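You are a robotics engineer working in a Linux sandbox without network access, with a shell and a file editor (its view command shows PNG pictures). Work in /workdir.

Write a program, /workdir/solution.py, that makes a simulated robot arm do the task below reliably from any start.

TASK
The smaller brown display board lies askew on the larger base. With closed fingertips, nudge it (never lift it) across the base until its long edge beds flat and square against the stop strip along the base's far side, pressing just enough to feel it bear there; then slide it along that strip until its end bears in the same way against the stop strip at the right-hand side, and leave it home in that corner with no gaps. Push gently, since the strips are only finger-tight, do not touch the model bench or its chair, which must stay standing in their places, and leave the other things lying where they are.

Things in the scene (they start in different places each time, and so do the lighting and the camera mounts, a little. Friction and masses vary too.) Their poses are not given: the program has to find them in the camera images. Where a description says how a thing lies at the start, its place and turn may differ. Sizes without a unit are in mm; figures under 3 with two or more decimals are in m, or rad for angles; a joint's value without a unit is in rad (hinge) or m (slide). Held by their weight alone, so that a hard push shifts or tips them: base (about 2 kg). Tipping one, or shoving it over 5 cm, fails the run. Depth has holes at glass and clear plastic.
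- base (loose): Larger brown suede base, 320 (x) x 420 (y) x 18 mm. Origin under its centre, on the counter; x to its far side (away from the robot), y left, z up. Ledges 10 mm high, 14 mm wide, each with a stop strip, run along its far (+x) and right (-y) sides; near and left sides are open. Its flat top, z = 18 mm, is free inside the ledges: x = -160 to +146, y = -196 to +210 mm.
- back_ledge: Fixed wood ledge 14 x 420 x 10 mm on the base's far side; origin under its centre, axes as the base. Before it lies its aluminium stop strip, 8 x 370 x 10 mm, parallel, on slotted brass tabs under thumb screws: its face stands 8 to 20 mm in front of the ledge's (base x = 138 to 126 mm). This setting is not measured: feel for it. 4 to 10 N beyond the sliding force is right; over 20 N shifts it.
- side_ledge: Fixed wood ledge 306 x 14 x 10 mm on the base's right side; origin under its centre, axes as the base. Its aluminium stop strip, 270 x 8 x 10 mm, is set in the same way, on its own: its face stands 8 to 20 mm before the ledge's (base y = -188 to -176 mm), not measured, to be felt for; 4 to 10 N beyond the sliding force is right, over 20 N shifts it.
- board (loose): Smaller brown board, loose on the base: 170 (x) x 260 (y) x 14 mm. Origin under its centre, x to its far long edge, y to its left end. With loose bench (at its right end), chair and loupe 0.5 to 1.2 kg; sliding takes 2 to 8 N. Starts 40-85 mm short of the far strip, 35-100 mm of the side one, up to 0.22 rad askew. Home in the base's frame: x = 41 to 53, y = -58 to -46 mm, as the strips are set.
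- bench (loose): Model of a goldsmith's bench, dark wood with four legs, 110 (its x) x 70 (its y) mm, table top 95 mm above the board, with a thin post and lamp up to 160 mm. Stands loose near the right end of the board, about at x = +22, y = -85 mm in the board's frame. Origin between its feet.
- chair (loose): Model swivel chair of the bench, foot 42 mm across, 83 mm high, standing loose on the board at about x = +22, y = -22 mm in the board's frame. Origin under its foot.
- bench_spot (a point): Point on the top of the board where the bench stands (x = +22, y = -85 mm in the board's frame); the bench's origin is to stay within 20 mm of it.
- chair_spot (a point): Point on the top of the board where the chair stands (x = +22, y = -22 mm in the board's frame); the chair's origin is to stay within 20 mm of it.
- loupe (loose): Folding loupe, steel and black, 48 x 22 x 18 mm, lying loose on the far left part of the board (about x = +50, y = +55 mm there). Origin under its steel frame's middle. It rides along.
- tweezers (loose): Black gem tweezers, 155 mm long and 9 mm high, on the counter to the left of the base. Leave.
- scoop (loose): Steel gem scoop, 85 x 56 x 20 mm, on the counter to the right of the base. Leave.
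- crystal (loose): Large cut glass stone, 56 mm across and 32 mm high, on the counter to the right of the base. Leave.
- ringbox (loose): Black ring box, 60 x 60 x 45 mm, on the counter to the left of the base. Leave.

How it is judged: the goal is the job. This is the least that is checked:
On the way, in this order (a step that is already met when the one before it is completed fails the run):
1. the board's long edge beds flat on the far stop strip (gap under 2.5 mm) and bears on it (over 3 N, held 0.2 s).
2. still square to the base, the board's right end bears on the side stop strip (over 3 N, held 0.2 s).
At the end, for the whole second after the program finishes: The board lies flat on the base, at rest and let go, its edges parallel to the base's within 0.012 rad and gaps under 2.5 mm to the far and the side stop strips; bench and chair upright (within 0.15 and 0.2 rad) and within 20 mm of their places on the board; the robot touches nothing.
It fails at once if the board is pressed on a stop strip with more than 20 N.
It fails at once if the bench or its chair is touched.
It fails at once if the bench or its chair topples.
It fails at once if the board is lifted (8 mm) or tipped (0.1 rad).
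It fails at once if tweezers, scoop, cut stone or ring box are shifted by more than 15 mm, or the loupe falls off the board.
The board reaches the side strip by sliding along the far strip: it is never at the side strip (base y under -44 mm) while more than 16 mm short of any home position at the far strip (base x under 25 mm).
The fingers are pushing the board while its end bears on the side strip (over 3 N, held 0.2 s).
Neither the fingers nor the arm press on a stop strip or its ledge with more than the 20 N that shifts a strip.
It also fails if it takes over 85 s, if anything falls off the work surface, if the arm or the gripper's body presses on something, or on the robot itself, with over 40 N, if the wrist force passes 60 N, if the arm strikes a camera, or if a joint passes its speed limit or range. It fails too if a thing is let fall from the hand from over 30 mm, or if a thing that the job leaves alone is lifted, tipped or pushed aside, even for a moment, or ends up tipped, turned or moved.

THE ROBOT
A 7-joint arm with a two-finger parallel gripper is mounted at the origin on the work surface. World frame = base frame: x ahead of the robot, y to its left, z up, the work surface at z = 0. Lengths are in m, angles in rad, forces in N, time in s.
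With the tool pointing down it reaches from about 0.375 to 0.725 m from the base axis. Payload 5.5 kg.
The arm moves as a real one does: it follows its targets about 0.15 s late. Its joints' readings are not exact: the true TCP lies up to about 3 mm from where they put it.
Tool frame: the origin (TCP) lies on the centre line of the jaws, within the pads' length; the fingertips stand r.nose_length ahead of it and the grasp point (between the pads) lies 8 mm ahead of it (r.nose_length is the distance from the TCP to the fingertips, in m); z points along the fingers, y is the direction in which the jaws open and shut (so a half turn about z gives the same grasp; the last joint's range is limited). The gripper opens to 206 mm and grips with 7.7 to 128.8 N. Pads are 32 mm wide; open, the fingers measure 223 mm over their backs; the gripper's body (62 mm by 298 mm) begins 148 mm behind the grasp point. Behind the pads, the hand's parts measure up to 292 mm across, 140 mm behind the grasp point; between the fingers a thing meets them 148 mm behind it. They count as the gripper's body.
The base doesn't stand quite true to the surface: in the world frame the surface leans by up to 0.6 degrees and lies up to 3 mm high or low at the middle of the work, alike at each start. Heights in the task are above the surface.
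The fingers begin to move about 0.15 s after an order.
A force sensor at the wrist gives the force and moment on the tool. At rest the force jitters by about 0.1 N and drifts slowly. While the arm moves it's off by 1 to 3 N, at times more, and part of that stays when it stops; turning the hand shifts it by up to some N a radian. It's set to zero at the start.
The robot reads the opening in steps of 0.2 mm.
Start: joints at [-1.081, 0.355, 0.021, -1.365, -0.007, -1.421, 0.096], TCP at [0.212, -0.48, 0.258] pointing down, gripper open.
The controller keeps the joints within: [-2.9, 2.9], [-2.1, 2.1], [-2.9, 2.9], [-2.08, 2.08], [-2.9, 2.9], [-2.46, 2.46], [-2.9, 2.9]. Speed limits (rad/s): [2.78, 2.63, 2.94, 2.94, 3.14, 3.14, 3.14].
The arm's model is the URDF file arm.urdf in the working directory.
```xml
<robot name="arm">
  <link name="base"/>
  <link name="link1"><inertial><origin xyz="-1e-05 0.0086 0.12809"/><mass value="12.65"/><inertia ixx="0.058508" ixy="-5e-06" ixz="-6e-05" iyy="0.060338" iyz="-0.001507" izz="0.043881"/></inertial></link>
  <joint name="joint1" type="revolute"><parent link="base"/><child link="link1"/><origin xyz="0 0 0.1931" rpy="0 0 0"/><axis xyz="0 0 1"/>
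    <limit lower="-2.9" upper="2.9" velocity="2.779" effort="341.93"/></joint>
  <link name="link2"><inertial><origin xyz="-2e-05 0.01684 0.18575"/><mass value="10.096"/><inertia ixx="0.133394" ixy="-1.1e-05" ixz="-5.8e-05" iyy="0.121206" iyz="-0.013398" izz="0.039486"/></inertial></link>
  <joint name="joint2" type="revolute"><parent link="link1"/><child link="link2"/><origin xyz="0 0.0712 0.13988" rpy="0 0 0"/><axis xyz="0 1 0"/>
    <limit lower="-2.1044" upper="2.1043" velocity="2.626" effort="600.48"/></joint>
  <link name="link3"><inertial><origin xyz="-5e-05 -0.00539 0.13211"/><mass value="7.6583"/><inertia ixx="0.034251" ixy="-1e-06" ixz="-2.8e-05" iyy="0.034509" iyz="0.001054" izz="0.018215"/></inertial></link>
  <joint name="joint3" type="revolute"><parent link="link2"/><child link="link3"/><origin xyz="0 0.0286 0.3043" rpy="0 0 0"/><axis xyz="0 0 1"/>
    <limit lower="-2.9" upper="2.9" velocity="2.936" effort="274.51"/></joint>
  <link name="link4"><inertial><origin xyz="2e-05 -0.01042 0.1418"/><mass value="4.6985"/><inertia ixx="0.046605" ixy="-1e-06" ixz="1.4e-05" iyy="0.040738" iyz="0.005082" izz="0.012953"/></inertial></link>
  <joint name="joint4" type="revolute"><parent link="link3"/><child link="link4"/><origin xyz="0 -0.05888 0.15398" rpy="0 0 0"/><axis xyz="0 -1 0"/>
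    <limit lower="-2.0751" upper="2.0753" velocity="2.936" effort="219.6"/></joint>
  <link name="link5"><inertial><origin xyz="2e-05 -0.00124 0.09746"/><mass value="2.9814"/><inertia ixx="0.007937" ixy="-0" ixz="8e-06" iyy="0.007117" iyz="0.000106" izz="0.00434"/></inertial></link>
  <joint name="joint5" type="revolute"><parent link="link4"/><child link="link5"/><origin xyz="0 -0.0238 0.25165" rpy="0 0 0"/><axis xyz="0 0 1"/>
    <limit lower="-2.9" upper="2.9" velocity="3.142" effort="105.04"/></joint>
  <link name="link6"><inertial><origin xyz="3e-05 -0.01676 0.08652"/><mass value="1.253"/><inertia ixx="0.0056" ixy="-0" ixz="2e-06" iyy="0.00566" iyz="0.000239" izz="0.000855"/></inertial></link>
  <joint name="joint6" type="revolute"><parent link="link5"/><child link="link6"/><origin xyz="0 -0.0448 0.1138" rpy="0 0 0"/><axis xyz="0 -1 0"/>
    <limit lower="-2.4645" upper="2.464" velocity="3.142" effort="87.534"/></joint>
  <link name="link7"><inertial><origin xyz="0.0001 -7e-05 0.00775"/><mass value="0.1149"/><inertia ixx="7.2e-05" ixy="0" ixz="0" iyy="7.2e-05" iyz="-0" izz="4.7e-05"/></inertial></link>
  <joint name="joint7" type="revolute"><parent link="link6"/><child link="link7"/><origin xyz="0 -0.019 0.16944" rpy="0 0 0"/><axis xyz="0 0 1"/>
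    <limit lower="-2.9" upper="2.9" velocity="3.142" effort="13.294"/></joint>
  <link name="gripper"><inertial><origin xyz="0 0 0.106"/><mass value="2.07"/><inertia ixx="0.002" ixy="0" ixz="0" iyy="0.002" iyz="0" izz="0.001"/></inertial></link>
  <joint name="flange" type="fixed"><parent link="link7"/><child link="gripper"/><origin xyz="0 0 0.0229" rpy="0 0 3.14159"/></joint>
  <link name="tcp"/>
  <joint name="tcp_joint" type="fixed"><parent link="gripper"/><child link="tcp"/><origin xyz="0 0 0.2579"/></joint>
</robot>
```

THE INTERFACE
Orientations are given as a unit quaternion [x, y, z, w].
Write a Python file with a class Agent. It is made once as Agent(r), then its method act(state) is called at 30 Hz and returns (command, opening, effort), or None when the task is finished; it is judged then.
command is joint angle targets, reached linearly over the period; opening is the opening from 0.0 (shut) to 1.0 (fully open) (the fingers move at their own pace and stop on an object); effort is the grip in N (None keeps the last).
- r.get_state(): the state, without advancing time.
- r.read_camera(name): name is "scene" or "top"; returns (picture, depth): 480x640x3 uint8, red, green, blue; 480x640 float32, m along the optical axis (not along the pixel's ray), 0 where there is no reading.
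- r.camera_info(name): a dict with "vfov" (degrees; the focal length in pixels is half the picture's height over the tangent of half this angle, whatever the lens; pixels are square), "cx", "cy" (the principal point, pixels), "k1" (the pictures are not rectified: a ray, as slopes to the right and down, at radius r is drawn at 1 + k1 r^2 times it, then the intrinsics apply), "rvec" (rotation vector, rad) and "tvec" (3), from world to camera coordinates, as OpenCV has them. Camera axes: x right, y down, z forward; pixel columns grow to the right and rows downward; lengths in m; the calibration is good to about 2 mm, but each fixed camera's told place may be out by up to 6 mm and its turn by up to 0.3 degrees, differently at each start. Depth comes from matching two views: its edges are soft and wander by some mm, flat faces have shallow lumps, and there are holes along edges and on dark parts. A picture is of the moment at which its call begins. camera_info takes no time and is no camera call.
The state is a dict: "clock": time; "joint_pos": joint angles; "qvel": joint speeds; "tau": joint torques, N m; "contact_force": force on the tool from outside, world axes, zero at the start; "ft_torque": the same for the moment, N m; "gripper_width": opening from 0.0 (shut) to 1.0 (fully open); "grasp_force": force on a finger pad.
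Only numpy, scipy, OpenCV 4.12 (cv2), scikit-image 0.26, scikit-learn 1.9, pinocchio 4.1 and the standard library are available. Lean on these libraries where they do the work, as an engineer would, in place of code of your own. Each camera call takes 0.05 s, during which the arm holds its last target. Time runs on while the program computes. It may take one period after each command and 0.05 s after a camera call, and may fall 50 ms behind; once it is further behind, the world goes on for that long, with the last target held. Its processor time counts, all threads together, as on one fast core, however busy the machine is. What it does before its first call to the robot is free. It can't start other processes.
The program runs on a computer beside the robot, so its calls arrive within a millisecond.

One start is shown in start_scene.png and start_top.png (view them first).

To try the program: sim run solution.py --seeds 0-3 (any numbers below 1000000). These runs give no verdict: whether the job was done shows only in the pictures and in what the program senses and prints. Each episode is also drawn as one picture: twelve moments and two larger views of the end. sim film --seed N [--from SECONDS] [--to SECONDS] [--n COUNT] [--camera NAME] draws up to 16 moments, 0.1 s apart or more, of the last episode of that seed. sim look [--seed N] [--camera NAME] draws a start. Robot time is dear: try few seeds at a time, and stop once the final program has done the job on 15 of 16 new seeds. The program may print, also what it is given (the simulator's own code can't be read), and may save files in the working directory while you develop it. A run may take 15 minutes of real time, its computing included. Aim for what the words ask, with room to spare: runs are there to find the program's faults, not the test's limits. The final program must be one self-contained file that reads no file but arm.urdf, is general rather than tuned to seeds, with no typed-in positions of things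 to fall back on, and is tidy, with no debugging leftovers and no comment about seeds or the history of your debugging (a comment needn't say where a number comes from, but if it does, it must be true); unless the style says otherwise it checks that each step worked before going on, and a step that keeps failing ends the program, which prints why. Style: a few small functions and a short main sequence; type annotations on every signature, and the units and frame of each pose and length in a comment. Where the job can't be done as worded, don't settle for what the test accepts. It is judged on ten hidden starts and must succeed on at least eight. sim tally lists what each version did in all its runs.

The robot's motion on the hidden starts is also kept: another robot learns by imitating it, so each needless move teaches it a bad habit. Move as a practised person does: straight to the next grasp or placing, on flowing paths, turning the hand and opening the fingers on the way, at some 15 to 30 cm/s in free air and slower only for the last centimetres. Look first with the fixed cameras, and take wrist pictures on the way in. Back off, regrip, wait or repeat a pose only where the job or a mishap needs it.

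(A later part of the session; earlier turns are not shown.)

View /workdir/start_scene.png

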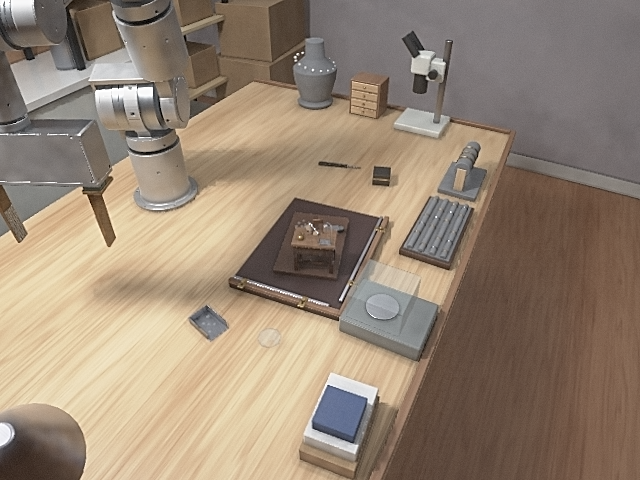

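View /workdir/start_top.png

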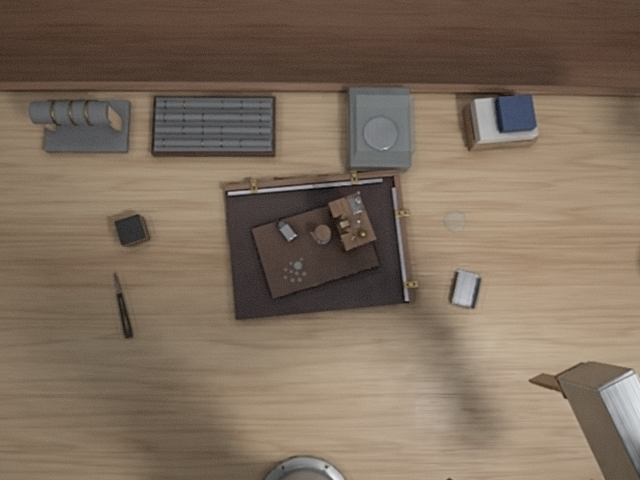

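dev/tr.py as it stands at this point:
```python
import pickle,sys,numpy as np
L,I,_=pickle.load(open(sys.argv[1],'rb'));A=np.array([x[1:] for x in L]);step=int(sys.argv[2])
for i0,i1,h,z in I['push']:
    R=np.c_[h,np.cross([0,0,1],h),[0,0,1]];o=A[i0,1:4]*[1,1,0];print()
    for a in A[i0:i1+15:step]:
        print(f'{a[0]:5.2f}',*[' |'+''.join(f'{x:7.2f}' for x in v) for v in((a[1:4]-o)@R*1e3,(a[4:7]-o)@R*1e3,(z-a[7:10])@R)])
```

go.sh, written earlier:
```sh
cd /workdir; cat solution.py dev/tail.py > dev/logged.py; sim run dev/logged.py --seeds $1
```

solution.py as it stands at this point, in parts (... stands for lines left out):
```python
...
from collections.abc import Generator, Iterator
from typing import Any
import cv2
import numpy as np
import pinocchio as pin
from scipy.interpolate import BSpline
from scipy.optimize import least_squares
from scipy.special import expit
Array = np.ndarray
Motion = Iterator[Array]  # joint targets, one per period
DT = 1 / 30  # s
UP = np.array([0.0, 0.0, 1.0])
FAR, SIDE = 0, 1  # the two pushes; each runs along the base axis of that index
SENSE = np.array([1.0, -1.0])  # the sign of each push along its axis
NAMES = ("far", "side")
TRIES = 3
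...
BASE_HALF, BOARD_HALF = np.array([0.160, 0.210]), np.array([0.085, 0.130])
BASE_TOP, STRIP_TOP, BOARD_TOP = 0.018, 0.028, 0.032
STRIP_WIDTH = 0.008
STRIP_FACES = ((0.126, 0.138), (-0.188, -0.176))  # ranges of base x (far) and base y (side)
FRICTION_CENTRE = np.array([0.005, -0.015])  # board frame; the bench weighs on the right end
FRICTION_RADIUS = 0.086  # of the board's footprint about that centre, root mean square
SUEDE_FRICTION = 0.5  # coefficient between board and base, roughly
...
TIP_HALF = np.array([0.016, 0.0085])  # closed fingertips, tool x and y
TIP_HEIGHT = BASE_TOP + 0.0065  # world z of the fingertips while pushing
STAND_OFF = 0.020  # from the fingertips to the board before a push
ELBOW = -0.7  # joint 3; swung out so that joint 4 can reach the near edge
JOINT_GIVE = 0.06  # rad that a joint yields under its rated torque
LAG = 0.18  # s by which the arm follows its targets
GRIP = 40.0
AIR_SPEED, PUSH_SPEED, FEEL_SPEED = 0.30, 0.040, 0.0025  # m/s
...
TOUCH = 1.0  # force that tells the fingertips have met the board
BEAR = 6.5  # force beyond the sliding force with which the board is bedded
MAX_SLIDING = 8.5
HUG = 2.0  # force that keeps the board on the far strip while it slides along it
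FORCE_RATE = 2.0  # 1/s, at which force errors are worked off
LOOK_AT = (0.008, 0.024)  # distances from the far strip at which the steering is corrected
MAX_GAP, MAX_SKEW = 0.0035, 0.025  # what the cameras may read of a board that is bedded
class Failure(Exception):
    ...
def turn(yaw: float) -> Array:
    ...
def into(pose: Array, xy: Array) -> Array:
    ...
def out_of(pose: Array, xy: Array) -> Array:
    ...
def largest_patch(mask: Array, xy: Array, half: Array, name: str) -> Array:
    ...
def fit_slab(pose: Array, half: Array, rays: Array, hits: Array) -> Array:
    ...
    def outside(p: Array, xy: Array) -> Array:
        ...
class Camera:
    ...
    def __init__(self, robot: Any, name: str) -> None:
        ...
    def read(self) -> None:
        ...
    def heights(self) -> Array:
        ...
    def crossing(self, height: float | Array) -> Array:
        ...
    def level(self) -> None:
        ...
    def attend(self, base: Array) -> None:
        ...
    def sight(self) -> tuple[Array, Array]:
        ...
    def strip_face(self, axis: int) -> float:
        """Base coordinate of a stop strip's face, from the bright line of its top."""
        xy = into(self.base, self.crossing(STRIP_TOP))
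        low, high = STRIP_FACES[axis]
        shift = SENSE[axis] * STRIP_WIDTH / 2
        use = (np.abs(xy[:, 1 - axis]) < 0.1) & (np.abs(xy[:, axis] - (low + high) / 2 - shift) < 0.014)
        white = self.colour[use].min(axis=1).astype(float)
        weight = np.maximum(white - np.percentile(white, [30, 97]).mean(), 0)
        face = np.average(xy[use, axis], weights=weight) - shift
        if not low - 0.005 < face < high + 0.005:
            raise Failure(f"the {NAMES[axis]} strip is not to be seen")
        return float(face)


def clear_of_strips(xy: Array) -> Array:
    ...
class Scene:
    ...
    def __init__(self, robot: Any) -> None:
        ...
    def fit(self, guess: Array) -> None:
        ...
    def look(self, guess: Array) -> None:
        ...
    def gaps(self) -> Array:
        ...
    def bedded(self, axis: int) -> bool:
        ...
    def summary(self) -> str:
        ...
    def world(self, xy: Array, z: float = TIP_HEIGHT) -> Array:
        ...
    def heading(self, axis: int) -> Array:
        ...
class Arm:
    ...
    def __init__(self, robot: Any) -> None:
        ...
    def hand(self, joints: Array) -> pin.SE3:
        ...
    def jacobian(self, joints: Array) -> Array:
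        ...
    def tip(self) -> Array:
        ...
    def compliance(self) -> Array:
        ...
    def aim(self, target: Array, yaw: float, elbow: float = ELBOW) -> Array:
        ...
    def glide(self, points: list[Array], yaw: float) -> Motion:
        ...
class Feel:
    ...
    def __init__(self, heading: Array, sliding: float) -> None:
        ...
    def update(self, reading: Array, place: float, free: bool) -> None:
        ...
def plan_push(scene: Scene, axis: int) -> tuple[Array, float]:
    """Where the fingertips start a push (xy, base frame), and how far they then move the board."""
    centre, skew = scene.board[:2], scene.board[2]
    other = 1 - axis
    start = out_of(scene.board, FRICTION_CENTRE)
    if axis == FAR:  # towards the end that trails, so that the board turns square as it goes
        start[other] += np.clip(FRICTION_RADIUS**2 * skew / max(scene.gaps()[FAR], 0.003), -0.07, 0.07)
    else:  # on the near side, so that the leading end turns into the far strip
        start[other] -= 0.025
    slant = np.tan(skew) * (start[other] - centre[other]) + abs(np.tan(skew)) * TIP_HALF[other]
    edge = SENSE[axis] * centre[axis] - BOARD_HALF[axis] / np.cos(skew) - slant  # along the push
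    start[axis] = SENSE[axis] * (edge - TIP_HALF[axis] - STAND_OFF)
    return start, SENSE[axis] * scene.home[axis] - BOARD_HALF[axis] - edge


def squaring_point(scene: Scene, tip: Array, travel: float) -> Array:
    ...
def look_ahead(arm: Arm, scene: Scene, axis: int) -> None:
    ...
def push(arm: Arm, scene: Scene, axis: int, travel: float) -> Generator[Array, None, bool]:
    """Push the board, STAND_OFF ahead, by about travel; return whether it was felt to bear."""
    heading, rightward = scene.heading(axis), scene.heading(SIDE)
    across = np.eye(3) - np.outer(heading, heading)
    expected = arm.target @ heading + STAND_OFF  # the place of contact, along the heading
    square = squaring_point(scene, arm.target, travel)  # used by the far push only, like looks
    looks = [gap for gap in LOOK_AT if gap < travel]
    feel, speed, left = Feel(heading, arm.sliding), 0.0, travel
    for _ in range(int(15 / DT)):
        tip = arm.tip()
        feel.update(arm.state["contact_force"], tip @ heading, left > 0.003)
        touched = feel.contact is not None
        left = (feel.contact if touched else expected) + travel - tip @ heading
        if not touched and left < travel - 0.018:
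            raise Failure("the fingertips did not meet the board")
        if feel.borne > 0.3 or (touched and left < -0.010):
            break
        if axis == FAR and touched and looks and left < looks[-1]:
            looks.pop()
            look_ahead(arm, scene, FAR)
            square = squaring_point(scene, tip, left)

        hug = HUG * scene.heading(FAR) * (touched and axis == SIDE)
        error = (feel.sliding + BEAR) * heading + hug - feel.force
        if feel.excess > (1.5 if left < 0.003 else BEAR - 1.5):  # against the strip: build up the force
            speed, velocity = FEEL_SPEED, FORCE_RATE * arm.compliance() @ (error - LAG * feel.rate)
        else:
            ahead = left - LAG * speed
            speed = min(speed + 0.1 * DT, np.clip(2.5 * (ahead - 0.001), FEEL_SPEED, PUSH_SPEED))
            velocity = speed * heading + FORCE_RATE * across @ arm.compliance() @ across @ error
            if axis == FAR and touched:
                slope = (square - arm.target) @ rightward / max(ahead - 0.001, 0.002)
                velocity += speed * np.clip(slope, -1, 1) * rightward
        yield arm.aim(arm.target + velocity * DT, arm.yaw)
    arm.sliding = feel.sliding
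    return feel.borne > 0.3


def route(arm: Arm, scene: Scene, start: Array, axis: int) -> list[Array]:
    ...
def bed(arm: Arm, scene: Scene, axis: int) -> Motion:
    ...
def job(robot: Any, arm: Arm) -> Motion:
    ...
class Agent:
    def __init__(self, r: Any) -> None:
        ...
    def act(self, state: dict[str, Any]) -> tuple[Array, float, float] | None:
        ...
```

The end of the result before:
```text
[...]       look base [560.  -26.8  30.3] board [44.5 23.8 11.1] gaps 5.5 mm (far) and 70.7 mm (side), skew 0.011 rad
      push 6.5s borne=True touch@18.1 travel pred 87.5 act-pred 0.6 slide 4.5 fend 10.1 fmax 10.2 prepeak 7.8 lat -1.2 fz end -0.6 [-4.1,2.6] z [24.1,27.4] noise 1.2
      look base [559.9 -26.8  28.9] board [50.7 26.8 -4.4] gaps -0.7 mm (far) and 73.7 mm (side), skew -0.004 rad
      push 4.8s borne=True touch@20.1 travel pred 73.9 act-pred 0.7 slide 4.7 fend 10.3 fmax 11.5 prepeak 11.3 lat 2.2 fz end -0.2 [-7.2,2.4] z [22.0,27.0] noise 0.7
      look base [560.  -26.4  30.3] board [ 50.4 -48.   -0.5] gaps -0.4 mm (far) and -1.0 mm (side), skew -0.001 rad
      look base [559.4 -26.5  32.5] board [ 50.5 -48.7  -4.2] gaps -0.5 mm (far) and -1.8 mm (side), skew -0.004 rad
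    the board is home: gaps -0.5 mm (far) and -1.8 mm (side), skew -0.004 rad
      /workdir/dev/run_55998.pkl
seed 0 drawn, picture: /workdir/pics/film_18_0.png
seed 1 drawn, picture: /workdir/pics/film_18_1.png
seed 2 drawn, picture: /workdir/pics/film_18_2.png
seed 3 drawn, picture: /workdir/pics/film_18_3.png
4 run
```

```bash
cd /workdir; python3 dev/tr.py dev/run_55998.pkl 3; cat > dev/prof.py <<'E'
import sys,pickle,numpy as np
sys.path.insert(0,'/workdir');import solution as S
class R:
    def __init__(s,g): s.g=g
    def camera_info(s,n): return s.g[n][1]
    def read_camera(s,n): return s.g[n][0]
import cv2
ims=[]
for s in range(8):
    d=pickle.load(open(f'/workdir/dev/s{s}.pkl','rb'));sc=S.Scene(R({n:(d[n][0],d[n+'_info']) for n in('top','scene')}));t=sc.cameras[0]
    xy=S.into(t.base,t.crossing(.028))
    for ax in(0,1):
        f=sc.home[ax]+S.SENSE[ax]*S.BOARD_HALF[ax];u=(xy[:,ax]-f)*S.SENSE[ax]*1e3;k=abs(xy[:,1-ax])<.1;w=t.colour.min(1)
        print(s,ax,round(f*1e3,1),[int(np.median(w[k&(abs(u-c)<1)])) for c in range(-8,18,2)])
E
python3 dev/prof.py
```

View /workdir/pics/film_18_2.png

```text

 2.80  |   0.00   0.00  24.50  |   0.07   1.41  27.37  |   0.15   0.51   0.56
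 2.90  |   1.00   0.00  24.50  |   0.11   1.40  25.89  |   0.00   0.06   0.00
 3.00  |   3.00   0.00  24.50  |  -0.15   1.63  25.18  |   0.22  -0.01  -0.05
 3.10  |   6.00   0.00  24.50  |  -0.22   1.54  24.33  |   1.25  -0.03   0.29
 3.20  |   9.89   0.01  24.50  |   3.42   0.47  24.09  |   0.33   0.07   0.22
 3.30  |  13.89   0.00  24.50  |   8.13  -0.04  24.41  |   0.23   0.02   0.14
 3.40  |  17.89  -0.00  24.50  |  12.32  -0.21  24.56  |   0.52   0.09   0.31
 3.50  |  21.89   0.00  24.50  |  15.93  -0.34  24.47  |   0.30   0.14   0.03
 3.60  |  25.89  -0.01  24.50  |  18.89  -0.29  24.36  |   4.88   0.82  -1.86
 3.70  |  29.89  -0.49  24.54  |  21.44  -0.40  24.25  |   7.43   0.87  -4.04
 3.80  |  33.89  -1.17  24.57  |  25.40  -0.62  24.25  |   6.21   0.27  -2.86
 3.90  |  37.89  -1.82  24.58  |  29.80  -1.09  24.33  |   4.89   0.28  -0.57
 4.00  |  41.89  -2.45  24.57  |  34.18  -1.71  24.38  |   3.87   0.29   1.05
 4.10  |  45.89  -3.09  24.56  |  38.65  -2.35  24.47  |   3.80   0.11   1.66
 4.20  |  49.89  -3.73  24.54  |  42.91  -2.97  24.56  |   2.93  -0.03   2.07
 4.30  |  53.89  -4.36  24.53  |  46.99  -3.58  24.60  |   3.52   0.10   1.98
 4.40  |  57.89  -5.02  24.51  |  51.00  -4.20  24.60  |   3.83   0.35   1.92
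 4.50  |  61.89  -5.66  24.49  |  55.03  -4.83  24.60  |   4.02   0.11   2.05
 4.60  |  65.89  -6.30  24.48  |  59.06  -5.47  24.59  |   3.58   0.18   1.96
 4.70  |  69.89  -6.94  24.46  |  63.08  -6.12  24.58  |   3.64  -0.10   1.85
 4.80  |  73.89  -7.57  24.44  |  67.08  -6.75  24.57  |   3.83  -0.06   2.63
 4.90  |  77.89  -8.20  24.41  |  71.06  -7.39  24.55  |   4.33  -0.14   1.99
 5.00  |  81.89  -8.86  24.40  |  75.03  -8.02  24.53  |   4.37   0.35   1.98
 5.10  |  85.89  -9.54  24.39  |  79.00  -8.65  24.52  |   4.28   0.67   0.63
 5.30  |  89.38  -8.25  24.38  |  86.72 -10.05  24.52  |   3.41  -0.10   1.12
 5.40  |  92.19  -6.48  24.39  |  88.19 -10.06  24.47  |   3.94   1.70  -0.96
 5.50  |  94.79  -5.17  24.42  |  89.43  -9.24  24.48  |   4.82   1.99  -0.63
 5.60  |  96.95  -4.09  24.41  |  92.36  -8.17  24.55  |   3.11   0.48   2.00
 5.70  |  98.57  -3.24  24.40  |  95.40  -7.34  24.60  |   2.94   0.37   1.76
 5.80  |  99.77  -2.73  24.40  |  97.58  -6.08  24.56  |   2.70   1.69   0.76
 6.00  | 100.56  -2.52  24.41  |  99.50  -3.67  24.51  |   3.32   1.75   0.24
 6.10  | 101.34  -2.36  24.42  |  99.70  -3.09  24.51  |   3.20   1.70   0.17
 6.20  | 102.02  -2.22  24.43  | 100.41  -2.67  24.52  |   3.71   1.10   0.45
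 6.30  | 102.53  -2.10  24.43  | 101.35  -2.38  24.51  |   3.82   0.92   0.32
 6.40  | 102.92  -2.03  24.43  | 102.07  -2.23  24.50  |   3.91   0.72   0.17
 6.50  | 103.21  -2.01  24.44  | 102.54  -2.10  24.50  |   4.13   0.88  -0.17
 6.60  | 103.46  -1.99  24.44  | 102.96  -1.97  24.51  |   3.76   0.74   0.12
 6.70  | 103.71  -1.95  24.44  | 103.34  -1.84  24.53  |   3.42   0.47   1.03
 6.80  | 103.96  -1.91  24.43  | 103.62  -1.73  24.53  |   3.30   0.62   1.38
 6.90  | 104.21  -1.88  24.42  | 103.84  -1.66  24.53  |   3.45   0.58   1.42
 7.00  | 104.46  -1.86  24.41  | 104.06  -1.59  24.52  |   3.58   0.73   0.98
 7.10  | 104.71  -1.85  24.41  | 104.31  -1.50  24.52  |   3.78   0.73   0.82
 7.20  | 104.96  -1.84  24.40  | 104.59  -1.41  24.51  |   3.71   0.82   0.90
 7.30  | 105.21  -1.84  24.40  | 104.86  -1.32  24.51  |   3.76   0.79   0.94
 7.40  | 105.46  -1.83  24.40  | 104.99  -1.19  24.50  |   4.69   0.82   0.36
 7.50  | 105.71  -1.84  24.41  | 105.07  -1.10  24.48  |   5.63   0.96  -0.86
 7.60  | 105.96  -1.86  24.43  | 105.15  -1.00  24.47  |   6.53   1.09  -1.64
 7.70  | 106.17  -1.89  24.47  | 105.23  -0.88  24.46  |   7.16   0.98  -2.20
 7.80  | 106.32  -1.96  24.53  | 105.31  -0.76  24.47  |   7.75   1.01  -2.38
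 7.90  | 106.46  -1.97  24.57  | 105.38  -0.65  24.48  |   8.06   0.37  -1.92
 8.00  | 106.61  -1.94  24.59  | 105.44  -0.56  24.49  |   7.99  -0.08  -1.20
 8.10  | 106.74  -1.92  24.62  | 105.49  -0.48  24.50  |   8.11  -0.21  -0.80
 8.20  | 106.84  -1.91  24.64  | 105.53  -0.41  24.50  |   8.45  -0.34  -0.80
 8.30  | 106.95  -1.89  24.66  | 105.57  -0.35  24.51  |   8.73  -0.52  -0.94
 8.40  | 107.04  -1.88  24.68  | 105.60  -0.29  24.51  |   8.83  -0.52  -0.66
 8.50  | 107.12  -1.83  24.69  | 105.63  -0.24  24.51  |   9.11  -0.73  -0.30
 8.60  | 107.20  -1.79  24.70  | 105.66  -0.19  24.52  |   9.20  -0.89  -0.44
 8.70  | 107.26  -1.76  24.71  | 105.68  -0.16  24.51  |   9.48  -0.86  -0.43
 8.80  | 107.33  -1.71  24.72  | 105.70  -0.13  24.52  |   9.56  -1.10  -0.54
 8.90  | 107.38  -1.66  24.72  | 105.72  -0.09  24.52  |   9.64  -1.12  -0.28
 9.00  | 107.45  -1.62  24.73  | 105.73  -0.06  24.52  |   9.56  -1.07  -0.38
 9.10  | 107.49  -1.55  24.74  | 105.75  -0.04  24.52  |   9.81  -1.24  -0.55
 9.20  | 107.53  -1.51  24.74  | 105.76  -0.01  24.52  |  10.04  -1.13  -0.52
 9.30  | 107.55  -1.46  24.75  | 105.78   0.01  24.52  |  10.22  -1.32  -0.86
 9.50  | 107.05  -1.43  24.74  | 105.78   0.03  24.52  |  10.28  -1.17  -0.75
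 9.60  | 104.14  -0.32  24.87  | 105.78   0.03  24.52  |  10.41  -1.16  -0.76
 9.70  |  99.73   5.65  25.70  | 105.72   0.02  24.49  |   5.62  -1.32  -2.50
 9.80  |  96.12  17.73  27.43  | 104.07   0.89  23.96  |  -0.49   1.24   0.05
 9.90  |  93.98  35.46  30.02  |  99.40   8.47  24.40  |   0.06   1.57   0.10

11.13  |   0.00   0.00  24.50  |  -0.67  -3.01  26.96  |  -0.05  -0.43   0.97
11.23  |   1.00  -0.00  24.50  |  -0.41  -3.29  25.62  |  -0.17   0.00  -0.05
11.33  |   3.00  -0.01  24.50  |  -0.04  -2.32  25.56  |   0.24  -0.12   0.00
11.43  |   6.00  -0.00  24.50  |   0.94  -1.23  25.42  |   0.43   0.05  -0.05
11.53  |   9.89  -0.02  24.50  |   2.97  -0.06  25.36  |   0.52   0.38  -0.09
11.63  |  13.89  -0.02  24.50  |   6.06   1.19  25.24  |   0.26  -0.26  -0.57
11.73  |  17.89  -0.00  24.51  |  10.41   0.83  24.35  |   0.31  -0.31   0.26
11.83  |  21.89  -0.01  24.50  |  15.16  -0.40  23.13  |  -0.05   0.06   0.36
11.93  |  25.89   0.03  24.54  |  19.39  -1.08  22.17  |  11.33   0.18  -7.19
12.03  |  29.89   0.07  24.56  |  22.64  -0.99  22.14  |   3.53   0.13   1.76
12.13  |  33.89   0.13  24.56  |  26.46  -0.88  22.35  |   3.73  -0.23   1.89
12.23  |  37.89   0.19  24.55  |  30.37  -0.71  22.95  |   3.15   0.44   1.63
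12.33  |  41.89   0.25  24.55  |  34.16  -0.26  23.66  |   3.29   0.08   1.54
12.43  |  45.89   0.31  24.55  |  37.95   0.12  24.09  |   3.60   0.38   1.86
12.53  |  49.89   0.36  24.55  |  41.83   0.27  24.21  |   3.58   0.41   1.81
12.63  |  53.89   0.43  24.55  |  45.75   0.33  24.21  |   4.21  -0.02   1.49
12.73  |  57.89   0.49  24.54  |  50.28   0.35  24.30  |   3.44   0.26   1.90
12.83  |  61.89   0.54  24.54  |  54.53   0.38  24.33  |   3.44   0.65   1.81
12.93  |  65.89   0.60  24.53  |  58.65   0.44  24.36  |   3.99  -0.07   2.32
13.03  |  69.89   0.67  24.53  |  62.73   0.50  24.38  |   3.62   0.15   1.81
13.13  |  73.89   0.72  24.52  |  66.77   0.56  24.40  |   3.43   0.42   1.55
13.23  |  77.64   0.77  24.51  |  70.77   0.64  24.41  |   3.35   0.62   1.65
13.33  |  80.71   0.80  24.51  |  74.71   0.67  24.41  |   3.99   0.93   0.97
13.43  |  83.15   0.86  24.52  |  78.23   0.67  24.42  |   4.25   0.53   0.44
13.53  |  85.07   0.91  24.52  |  81.10   0.67  24.43  |   4.90   1.35   0.63
13.63  |  86.58   0.93  24.53  |  83.29   0.67  24.43  |   5.61   1.37  -0.17
13.73  |  87.79   0.95  24.54  |  84.98   0.66  24.43  |   5.43   1.86  -0.44
13.83  |  88.75   0.96  24.55  |  86.35   0.66  24.44  |   5.78   1.72  -0.80
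13.93  |  89.50   0.96  24.55  |  87.45   0.66  24.44  |   5.89   2.11  -0.66
14.03  |  90.10   0.96  24.56  |  88.33   0.66  24.45  |   6.03   2.27  -0.77
14.13  |  90.57   0.95  24.56  |  89.03   0.65  24.45  |   6.09   2.25  -0.41
14.23  |  90.94   0.95  24.57  |  89.58   0.65  24.45  |   6.01   1.92  -0.37
14.33  |  91.23   0.95  24.57  |  90.02   0.65  24.46  |   6.14   2.03  -0.55
14.43  |  91.48   0.97  24.58  |  90.36   0.65  24.46  |   5.95   1.71  -0.44
14.53  |  91.73   0.97  24.58  |  90.63   0.65  24.46  |   5.92   2.16  -0.27
14.63  |  91.98   0.96  24.58  |  90.87   0.65  24.46  |   5.87   2.28  -0.23
14.73  |  92.23   0.96  24.59  |  91.11   0.64  24.46  |   5.82   2.03  -0.12
14.83  |  92.48   0.96  24.58  |  91.37   0.64  24.47  |   5.22   1.88   0.18
14.93  |  92.73   0.97  24.58  |  91.63   0.63  24.47  |   5.10   1.53   0.31
15.03  |  92.98   0.99  24.58  |  91.89   0.63  24.47  |   5.14   1.64   0.50
15.13  |  93.23   1.00  24.58  |  92.13   0.64  24.47  |   5.39   1.76   0.15
15.23  |  93.48   1.01  24.59  |  92.37   0.64  24.47  |   5.17   1.91   0.13
15.33  |  93.73   1.02  24.59  |  92.60   0.64  24.47  |   5.45   1.74   0.05
15.43  |  93.98   1.03  24.59  |  92.85   0.64  24.47  |   5.37   1.74  -0.13
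15.53  |  94.23   1.05  24.60  |  93.09   0.64  24.47  |   5.31   1.76  -0.04
15.63  |  94.33   1.04  24.59  |  93.28   0.64  24.47  |   8.12   2.25  -0.59
15.73  |  94.13   0.94  24.53  |  93.30   0.64  24.48  |   9.75   2.73   0.67
15.83  |  94.21   0.89  24.52  |  93.30   0.65  24.48  |   9.69   2.62   0.73
15.93  |  94.21   1.03  24.58  |  93.31   0.62  24.47  |  10.69   0.88  -1.18
16.13  |  93.98   1.05  24.60  |  93.33   0.63  24.45  |  11.61   1.85  -2.51
16.23  |  91.84   1.05  24.74  |  93.32   0.63  24.45  |  11.58   1.85  -2.51
16.33  |  86.41   1.04  26.32  |  93.32   0.63  24.45  |  11.59   1.95  -2.47
16.43  |  79.42   1.03  32.34  |  93.18   0.59  24.61  |   1.64  -0.22   0.94
16.53  |  74.14   1.02  42.97  |  91.32   0.62  26.53  |  -1.54  -0.61   1.29
0 0 133.0 [55, 45, 31, 45, 102, 166, 167, 154, 124, 67, 53, 72, 78]
0 1 -180.1 [57, 49, 39, 74, 142, 176, 192, 183, 137, 57, 17, 54, 82]
1 0 127.7 [57, 48, 34, 45, 106, 172, 164, 150, 139, 83, 12, 3, 52]
1 1 -184.7 [58, 49, 43, 65, 114, 158, 178, 160, 117, 80, 77, 85, 83]
2 0 132.4 [47, 39, 27, 42, 83, 124, 133, 122, 86, 39, 35, 66, 80]
2 1 -174.1 [34, 29, 18, 24, 77, 131, 126, 117, 104, 76, 33, 0, 2]
3 0 134.9 [41, 22, 11, 39, 97, 159, 164, 142, 92, 69, 69, 85, 83]
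3 1 -176.7 [44, 37, 28, 43, 82, 124, 146, 138, 103, 62, 15, 3, 24]
4 0 134.2 [43, 36, 21, 31, 98, 163, 156, 147, 120, 76, 67, 72, 75]
4 1 -179.2 [68, 58, 46, 72, 141, 193, 207, 193, 146, 68, 27, 36, 74]
5 0 128.9 [50, 44, 32, 50, 102, 150, 157, 149, 108, 52, 13, 28, 63]
5 1 -180.9 [35, 30, 19, 43, 90, 132, 141, 135, 100, 54, 31, 61, 79]
6 0 131.3 [51, 49, 39, 32, 91, 146, 159, 140, 120, 70, 42, 52, 80]
6 1 -182.8 [53, 48, 43, 59, 101, 136, 149, 138, 104, 60, 60, 74, 78]
7 0 136.9 [47, 25, 13, 73, 164, 214, 225, 223, 155, 98, 81, 88, 90]
7 1 -183.8 [55, 50, 38, 63, 117, 153, 167, 160, 117, 65, 66, 83, 85]
```

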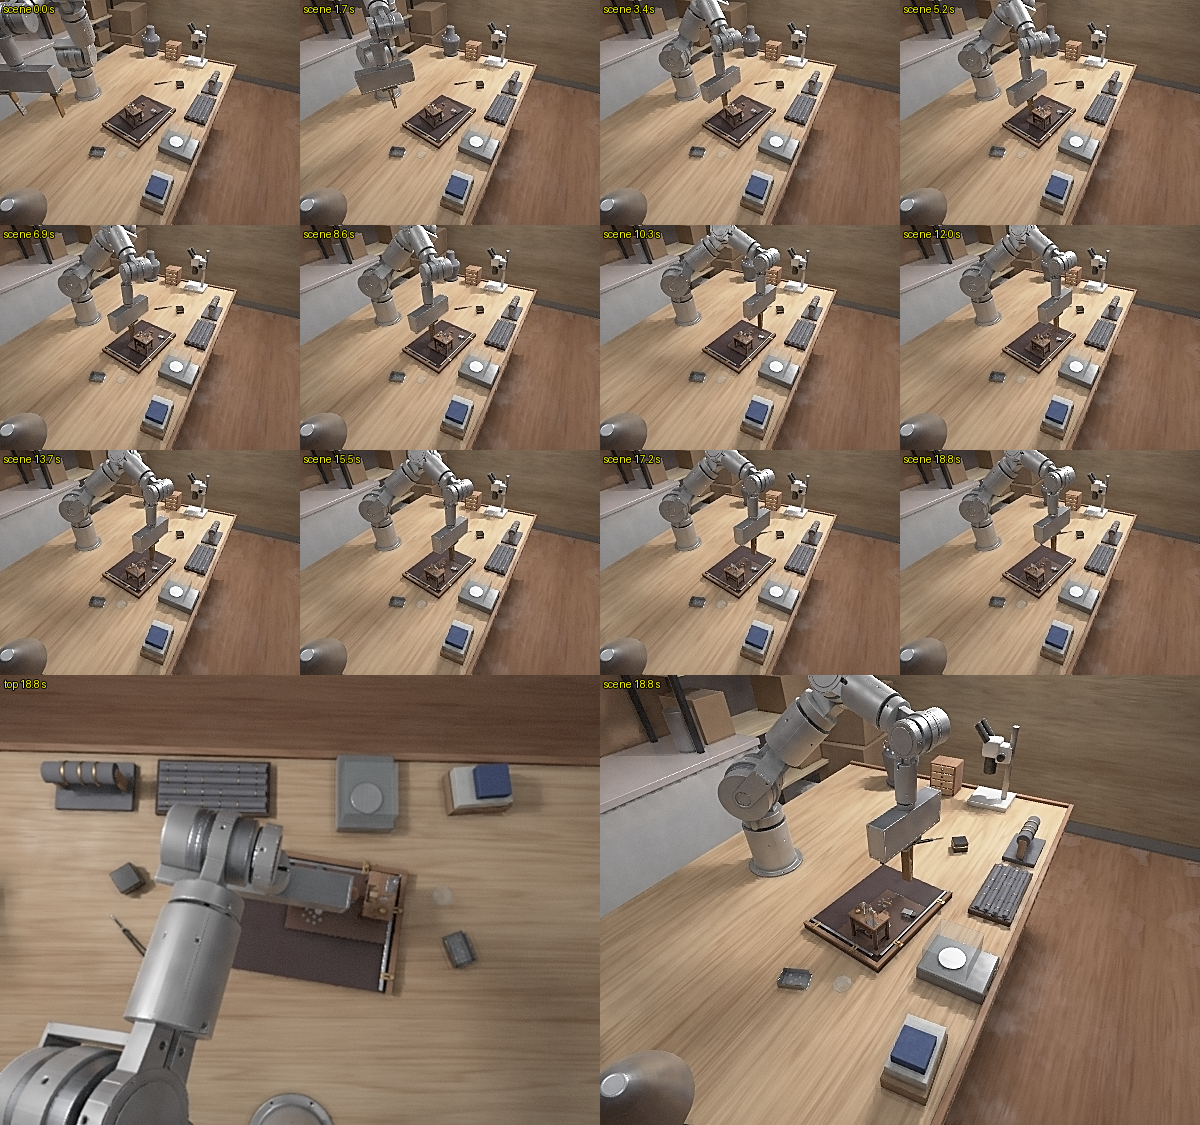

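```bash
cd /workdir; python3 - <<'E'
s=open('solution.py').read()
s=s.replace("return float(face)","return float(np.clip(face, low, high))").replace("left < travel - 0.018","left < travel - 0.025").replace("start[other] -= 0.025","start[other] -= 0.030")
open('solution.py','w').write(s)
t=open('dev/tail.py').read()
t+='''
_job=job
def job(robot,arm):
    first=robot.read_camera('top')[0]
    yield from _job(robot,arm)
    print('  finished at',round(arm.state['clock'],1))
    yield from arm.glide([np.array([.42,.42,.2])],arm.yaw+.4)
    for _ in range(6): yield arm.joints
    INFO['ins']=(first,[robot.read_camera('top') for _ in range(4)],robot.camera_info('top'))
_init=Scene.__init__
def _i(self,r):
    _init(self,r); t=self.cameras[0]; INFO['top']=(t.base,t.counter,self.home,self.board)
Scene.__init__=_i
'''
open('dev/tail.py','w').write(t)
E
cat > dev/ins.py <<'E'
import sys,pickle,numpy as np,cv2,glob,os
from scipy.ndimage import gaussian_filter1d as gf
sys.path.insert(0,'/workdir');import solution as S
tiles=[]
for fn in sorted(glob.glob('/workdir/dev/run_*.pkl'),key=os.path.getmtime):
    L,I,_=pickle.load(open(fn,'rb'))
    if 'ins' not in I: continue
    first,pics,info=I['ins'];B,cn,home,b0=I['top'];im=np.mean([p[0] for p in pics],0).astype(np.float32)
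    f=240/np.tan(np.radians(info['vfov'])/2);K=np.array([[f,0,info['cx']],[0,f,info['cy']],[0,0,1]])
    def samp(im,xs,ys,h,fr=None):
        g=np.stack(np.meshgrid(xs,ys,indexing='ij'),-1)/1e3
        if fr is not None: g=S.out_of(fr,g)
        w=S.out_of(B,g);z=h-w@cn[:2]-cn[3]
        uv=cv2.projectPoints(np.dstack([w,z]).reshape(-1,3),info['rvec'],info['tvec'],K,np.array([info['k1'],0,0,0]))[0].reshape(len(xs),len(ys),2).astype(np.float32)
        return cv2.remap(im,uv[...,0],uv[...,1],cv2.INTER_CUBIC)
    def line(P,pos,al,sg):
        e=np.array([pos[np.argmax(sg*gf(gf(P,3,axis=1)[:,j],6,order=1))] for j in range(P.shape[1])]);k=np.ones(len(e),bool)
        for _ in range(4): c=np.polyfit(al[k],e[k],1);r=abs(np.polyval(c,al)-e);k=r<max(.8,2*np.median(r))
        return c
    hx,hy=home*1e3
    xs=np.arange(hx-97,hx-73,.25);ys=np.arange(hy-120,hy+120,2.);near=line(samp(im,xs,ys,.032)[...,0],xs,ys,1)
    xs=np.arange(hx+87,hx+99,.25);ys=np.arange(-60,195,2.);P=samp(im,xs,ys,.028).min(2);far=line(P,xs,ys,-1)
    xs=np.arange(hx-75,hx+75,2.);ys=np.arange(hy+118,hy+142,.25);left=line(samp(im,xs,ys,.032)[...,0].T,ys,xs,-1)
    xs=np.arange(-150,100,2.);ys=np.arange(hy-146,hy-133,.25);side=line(samp(im,xs,ys,.028).min(2).T,ys,xs,1)
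    A=np.array([x[1:] for x in L]);i0,i1=I['push'][0][1],I['push'][-1][0];bd=[x for x in I['fits'] if x[0]<=i1][-1]
    q=abs(S.into(bd[2],S.into(bd[1],A[i0+18:i1+8,4:6])))-S.BOARD_HALF-S.TIP_HALF;cl=np.maximum(q.max(1),A[i0+18:i1+8,6]-.031)
    print(os.path.basename(fn),f'skew vs far strip {far[0]-near[0]:+.4f} (vs base fit {-near[0]:+.4f}) gap far {np.polyval(far,hy)-8-np.polyval(near,hy)-170:+.1f} side {np.polyval(left,hx)-260-np.polyval(side,hx)-8:+.1f} hop clearance {cl.min()*1e3:.0f} shut at {A[np.argmax(A[:,10]<.01),0]:.1f}s minz {A[:,6].min()*1e3:.1f}')
    xs=np.arange(115,-105,-1.);ys=np.arange(150,-160,-1.)
    tiles.append(np.hstack([samp(first,xs,ys,.032,b0),np.clip(samp(im,xs,ys,.032,np.r_[home,0]),0,255)])[...,::-1].astype(np.uint8))
tiles=tiles[-18:]
while len(tiles)%3: tiles.append(tiles[0]*0)
cv2.imwrite('/workdir/dev/a.png',cv2.convertScaleAbs(np.vstack([np.hstack(tiles[i:i+3]) for i in range(0,len(tiles),3)]),alpha=1.4))
E
rm dev/run_*; sh dev/go.sh 4-9 | grep -v drawn; python3 dev/ins.py
```

View /workdir/dev/a.png

```text
seed 4: ran (20.52 s, 0.17 s of it while the program computed)
  peaks (forces smoothed over 0.04 s; joint_speed as a share of its limit): {'wrist_N': 16.29, 'joint_speed': 0.48}
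  printed:
      look base [ 576.9  -28.1 -154.4] board [ -13.6    9.8 -147.3] 
      look base [ 577.1  -28.4 -152.8] board [27.6 14.1 -0.8] gaps 21.5 mm (far) and 63.7 mm (side), skew -0.001 rad
      look base [ 577.   -28.  -154.4] board [41.1 19.4  1.9] gaps 8.0 mm (far) and 69.0 mm (side), skew 0.002 rad
      push 6.1s borne=True touch@27.4 travel pred 69.8 act-pred 0.5 slide 4.0 fend 9.5 fmax 9.8 prepeak 6.6 lat -0.6 fz end -0.5 [-3.2,2.8] z [24.3,26.4] noise 1.2
      look base [ 577.1  -28.5 -154. ] board [49.9 22.3 -3.4] gaps -0.8 mm (far) and 71.9 mm (side), skew -0.003 rad
      push 4.5s borne=True touch@23.4 travel pred 72.1 act-pred -1.7 slide 4.9 fend 14.0 fmax 15.0 prepeak 5.6 lat 2.9 fz end -0.0 [-1.6,2.3] z [21.4,27.3] noise 0.6
      look base [ 577.2  -27.8 -152. ] board [ 49.7 -48.4   0.2] gaps -0.6 mm (far) and 1.2 mm (side), skew 0.000 rad
      look base [ 577.1  -28.3 -151.4] board [ 49.8 -46.7   8.2] gaps -0.7 mm (far) and 3.0 mm (side), skew 0.008 rad
    the board is home: gaps -0.7 mm (far) and 3.0 mm (side), skew 0.008 rad
      finished at 16.6
      /workdir/dev/run_57692.pkl
seed 5: ran (20.67 s, 0.15 s of it while the program computed)
  peaks (forces smoothed over 0.04 s; joint_speed as a share of its limit): {'wrist_N': 11.57, 'joint_speed': 0.54}
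  printed:
      look base [570.6  81.7 -77.7] board [ -32.7   10.7 -205.3] 
      look base [571.1  82.3 -76.3] board [21.4 17.8 23.3] gaps 22.9 mm (far) and 68.7 mm (side), skew 0.023 rad
      look base [571.3  82.  -78.4] board [35.4 25.6 27.9] gaps 8.9 mm (far) and 76.4 mm (side), skew 0.028 rad
      push 5.9s borne=True touch@24.6 travel pred 88.0 act-pred -1.2 slide 3.0 fend 8.0 fmax 8.2 prepeak 5.5 lat -1.2 fz end 0.7 [-1.9,2.5] z [24.3,26.2] noise 0.5
      look base [571.   82.5 -77.9] board [42.2 28.8  9.9] gaps 2.1 mm (far) and 79.6 mm (side), skew 0.010 rad
      push 5.0s borne=True touch@23.6 travel pred 79.5 act-pred 0.9 slide 3.4 fend 9.3 fmax 9.9 prepeak 4.6 lat 2.8 fz end 1.0 [-3.0,2.2] z [21.4,27.5] noise 0.7
      look base [571.1  82.3 -76.3] board [ 43.9 -50.6  -8.5] gaps 0.4 mm (far) and 0.3 mm (side), skew -0.008 rad
      look base [570.9  82.5 -77.4] board [ 43.6 -50.6 -20.2] gaps 0.7 mm (far) and 0.2 mm (side), skew -0.020 rad
    the board is home: gaps 0.7 mm (far) and 0.2 mm (side), skew -0.020 rad
      finished at 17.0
      /workdir/dev/run_57056.pkl
seed 6: ran (20.5 s, 0.15 s of it while the program computed)
  peaks (forces smoothed over 0.04 s; joint_speed as a share of its limit): {'wrist_N': 14.6, 'joint_speed': 0.5}
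  printed:
      look base [553.1  23.6 -41.9] board [  0.6  23.5 -71.5] 
      look base [553.5  23.8 -44.8] board [ 24.4  26.  -17.7] gaps 22.0 mm (far) and 79.3 mm (side), skew -0.018 rad
      look base [553.4  23.7 -41.7] board [ 39.3  28.1 -22.7] gaps 7.0 mm (far) and 81.4 mm (side), skew -0.023 rad
      push 5.5s borne=True touch@23.0 travel pred 48.5 act-pred 0.3 slide 5.3 fend 10.8 fmax 10.9 prepeak 9.8 lat -1.8 fz end -0.3 [-6.4,3.1] z [24.2,26.3] noise 0.8
      look base [553.2  23.8 -40.4] board [45.4 28.4  3.4] gaps 0.9 mm (far) and 81.7 mm (side), skew 0.003 rad
      push 5.2s borne=True touch@22.0 travel pred 81.7 act-pred 0.3 slide 5.2 fend 14.7 fmax 14.8 prepeak 6.9 lat -0.8 fz end 0.1 [-0.2,3.5] z [21.7,27.1] noise 0.5
      look base [553.5  23.9 -39.5] board [ 46.7 -53.8  -2.8] gaps -0.3 mm (far) and -0.5 mm (side), skew -0.003 rad
      look base [553.3  24.  -40.3] board [ 47.9 -54.8   4.2] gaps -1.6 mm (far) and -1.4 mm (side), skew 0.004 rad
    the board is home: gaps -1.6 mm (far) and -1.4 mm (side), skew 0.004 rad
      finished at 16.8
      /workdir/dev/run_55314.pkl
seed 7: ran (15.06 s, 0.17 s of it while the program computed)
  peaks (forces smoothed over 0.04 s; joint_speed as a share of its limit): {'wrist_N': 25.45, 'joint_speed': 0.54}
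  printed:
      look base [ 571.1   69.4 -100. ] board [-23.8  38.2 134.8] 
      look base [ 570.9   69.4 -100. ] board [29.9 37.6 39.8] gaps 22.0 mm (far) and 91.6 mm (side), skew 0.040 rad
      look base [571.2  69.2 -95.1] board [43.1 36.5 -1.3] gaps 8.9 mm (far) and 90.5 mm (side), skew -0.001 rad
      push 5.5s borne=True touch@22.2 travel pred 77.6 act-pred -1.1 slide 3.0 fend 8.4 fmax 8.6 prepeak 6.6 lat -0.4 fz end 0.1 [-4.4,1.9] z [24.3,26.0] noise 0.9
      look base [571.1  69.3 -97.7] board [46.4 34.5 -4. ] gaps 5.5 mm (far) and 88.5 mm (side), skew -0.004 rad
    not yet bedded on the far strip (felt to bear: True): gaps 5.5 mm (far) and 88.5 mm (side), skew -0.004 rad
      push 3.6s borne=True touch@23.7 travel pred 5.6 act-pred -5.4 slide 8.5 fend 20.7 fmax 21.0 prepeak 0.9 lat -1.7 fz end -14.1 [-14.3,0.3] z [23.8,28.9] noise 0.9
      look base [571.3  69.5 -98. ] board [46.8 34.8 -0. ] gaps 5.1 mm (far) and 88.7 mm (side), skew -0.000 rad
    not yet bedded on the far strip (felt to bear: True): gaps 5.1 mm (far) and 88.7 mm (side), skew -0.000 rad
    stopped: the hand met something on its way
      /workdir/dev/run_57105.pkl
seed 8: ran (23.32 s, 0.17 s of it while the program computed)
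  peaks (forces smoothed over 0.04 s; joint_speed as a share of its limit): {'wrist_N': 15.46, 'joint_speed': 0.49}
  printed:
      look base [568.2  68.1 102. ] board [ -3.6   9.7 -56.8] 
      look base [568.   68.2 100.1] board [30.5 12.8 12.7] gaps 21.4 mm (far) and 59.5 mm (side), skew 0.013 rad
      look base [568.3  68.1 100.5] board [44.  15.4  9.5] gaps 7.9 mm (far) and 62.1 mm (side), skew 0.009 rad
      push 5.3s borne=True touch@18.1 travel pred 57.4 act-pred 0.3 slide 4.6 fend 9.7 fmax 9.9 prepeak 9.4 lat 0.4 fz end 0.4 [-7.2,2.6] z [24.2,26.2] noise 0.7
      look base [568.2  68.4 102.4] board [50.6 16.4 25.9] gaps 1.3 mm (far) and 63.0 mm (side), skew 0.026 rad
    not yet bedded on the far strip (felt to bear: True): gaps 1.3 mm (far) and 63.0 mm (side), skew 0.026 rad
      push 2.5s borne=True touch@17.7 travel pred 2.8 act-pred -2.6 slide 4.6 fend 10.5 fmax 10.5 prepeak 1.3 lat 2.2 fz end -0.4 [-6.0,0.7] z [23.8,28.5] noise 1.3
      look base [568.   68.2 102.3] board [51.5 17.   4.3] gaps 0.4 mm (far) and 63.6 mm (side), skew 0.004 rad
      push 4.8s borne=True touch@21.4 travel pred 63.6 act-pred 0.2 slide 6.1 fend 14.9 fmax 15.0 prepeak 7.7 lat 2.7 fz end 0.6 [-2.4,3.8] z [21.7,27.5] noise 0.6
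      look base [568.1  68.  105.6] board [ 51.7 -43.7  -4.5] gaps 0.2 mm (far) and 3.0 mm (side), skew -0.005 rad
      look base [568.   68.  103.6] board [ 52.2 -43.6  -5.9] gaps -0.3 mm (far) and 3.1 mm (side), skew -0.006 rad
    the board is home: gaps -0.3 mm (far) and 3.1 mm (side), skew -0.006 rad
      finished at 19.7
      /workdir/dev/run_56823.pkl
seed 9: ran (21.17 s, 0.12 s of it while the program computed)
  peaks (forces smoothed over 0.04 s; joint_speed as a share of its limit): {'wrist_N': 12.81, 'joint_speed': 0.57}
  printed:
      look base [528.9  92.5 -66.2] board [ -27.2   22.  -104.7] 
      look base [529.2  93.  -64.4] board [20.9 24.8  6.4] gaps 23.5 mm (far) and 76.0 mm (side), skew 0.006 rad
      look base [529.2  93.  -67.2] board [ 37.1  28.2 -14.9] gaps 7.2 mm (far) and 79.4 mm (side), skew -0.015 rad
      push 6.0s borne=True touch@21.3 travel pred 75.7 act-pred 0.3 slide 3.5 fend 8.2 fmax 8.8 prepeak 7.4 lat -2.4 fz end 0.9 [-3.2,1.9] z [24.3,26.1] noise 0.4
      look base [529.1  93.1 -69.3] board [43.6 29.2 13.1] gaps 0.8 mm (far) and 80.4 mm (side), skew 0.013 rad
      push 5.5s borne=True touch@26.0 travel pred 80.3 act-pred 1.7 slide 4.6 fend 10.6 fmax 11.1 prepeak 6.4 lat 2.7 fz end 1.1 [-1.1,2.4] z [21.7,27.2] noise 0.8
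      look base [529.1  93.1 -64.5] board [ 44.7 -53.8  -2.4] gaps -0.3 mm (far) and -2.5 mm (side), skew -0.002 rad
      look base [529.3  92.9 -66.1] board [ 44.9 -53.4   0.8] gaps -0.5 mm (far) and -2.1 mm (side), skew 0.001 rad
    the board is home: gaps -0.5 mm (far) and -2.1 mm (side), skew 0.001 rad
      finished at 17.6
      /workdir/dev/run_52893.pkl
6 run
run_57056.pkl skew vs far strip +0.0013 (vs base fit +0.0019) gap far +0.8 side -0.2 hop clearance 10 shut at 1.4s minz 21.4
run_55314.pkl skew vs far strip +0.0147 (vs base fit +0.0144) gap far +0.8 side -0.2 hop clearance 10 shut at 1.4s minz 21.7
run_57692.pkl skew vs far strip +0.0046 (vs base fit +0.0057) gap far +0.0 side +0.3 hop clearance 11 shut at 1.4s minz 21.4
run_56823.pkl skew vs far strip -0.0003 (vs base fit +0.0001) gap far +0.6 side +1.0 hop clearance 3 shut at 1.4s minz 21.7
run_52893.pkl skew vs far strip -0.0009 (vs base fit +0.0005) gap far +0.7 side -0.6 hop clearance 10 shut at 1.3s minz 21.7
```

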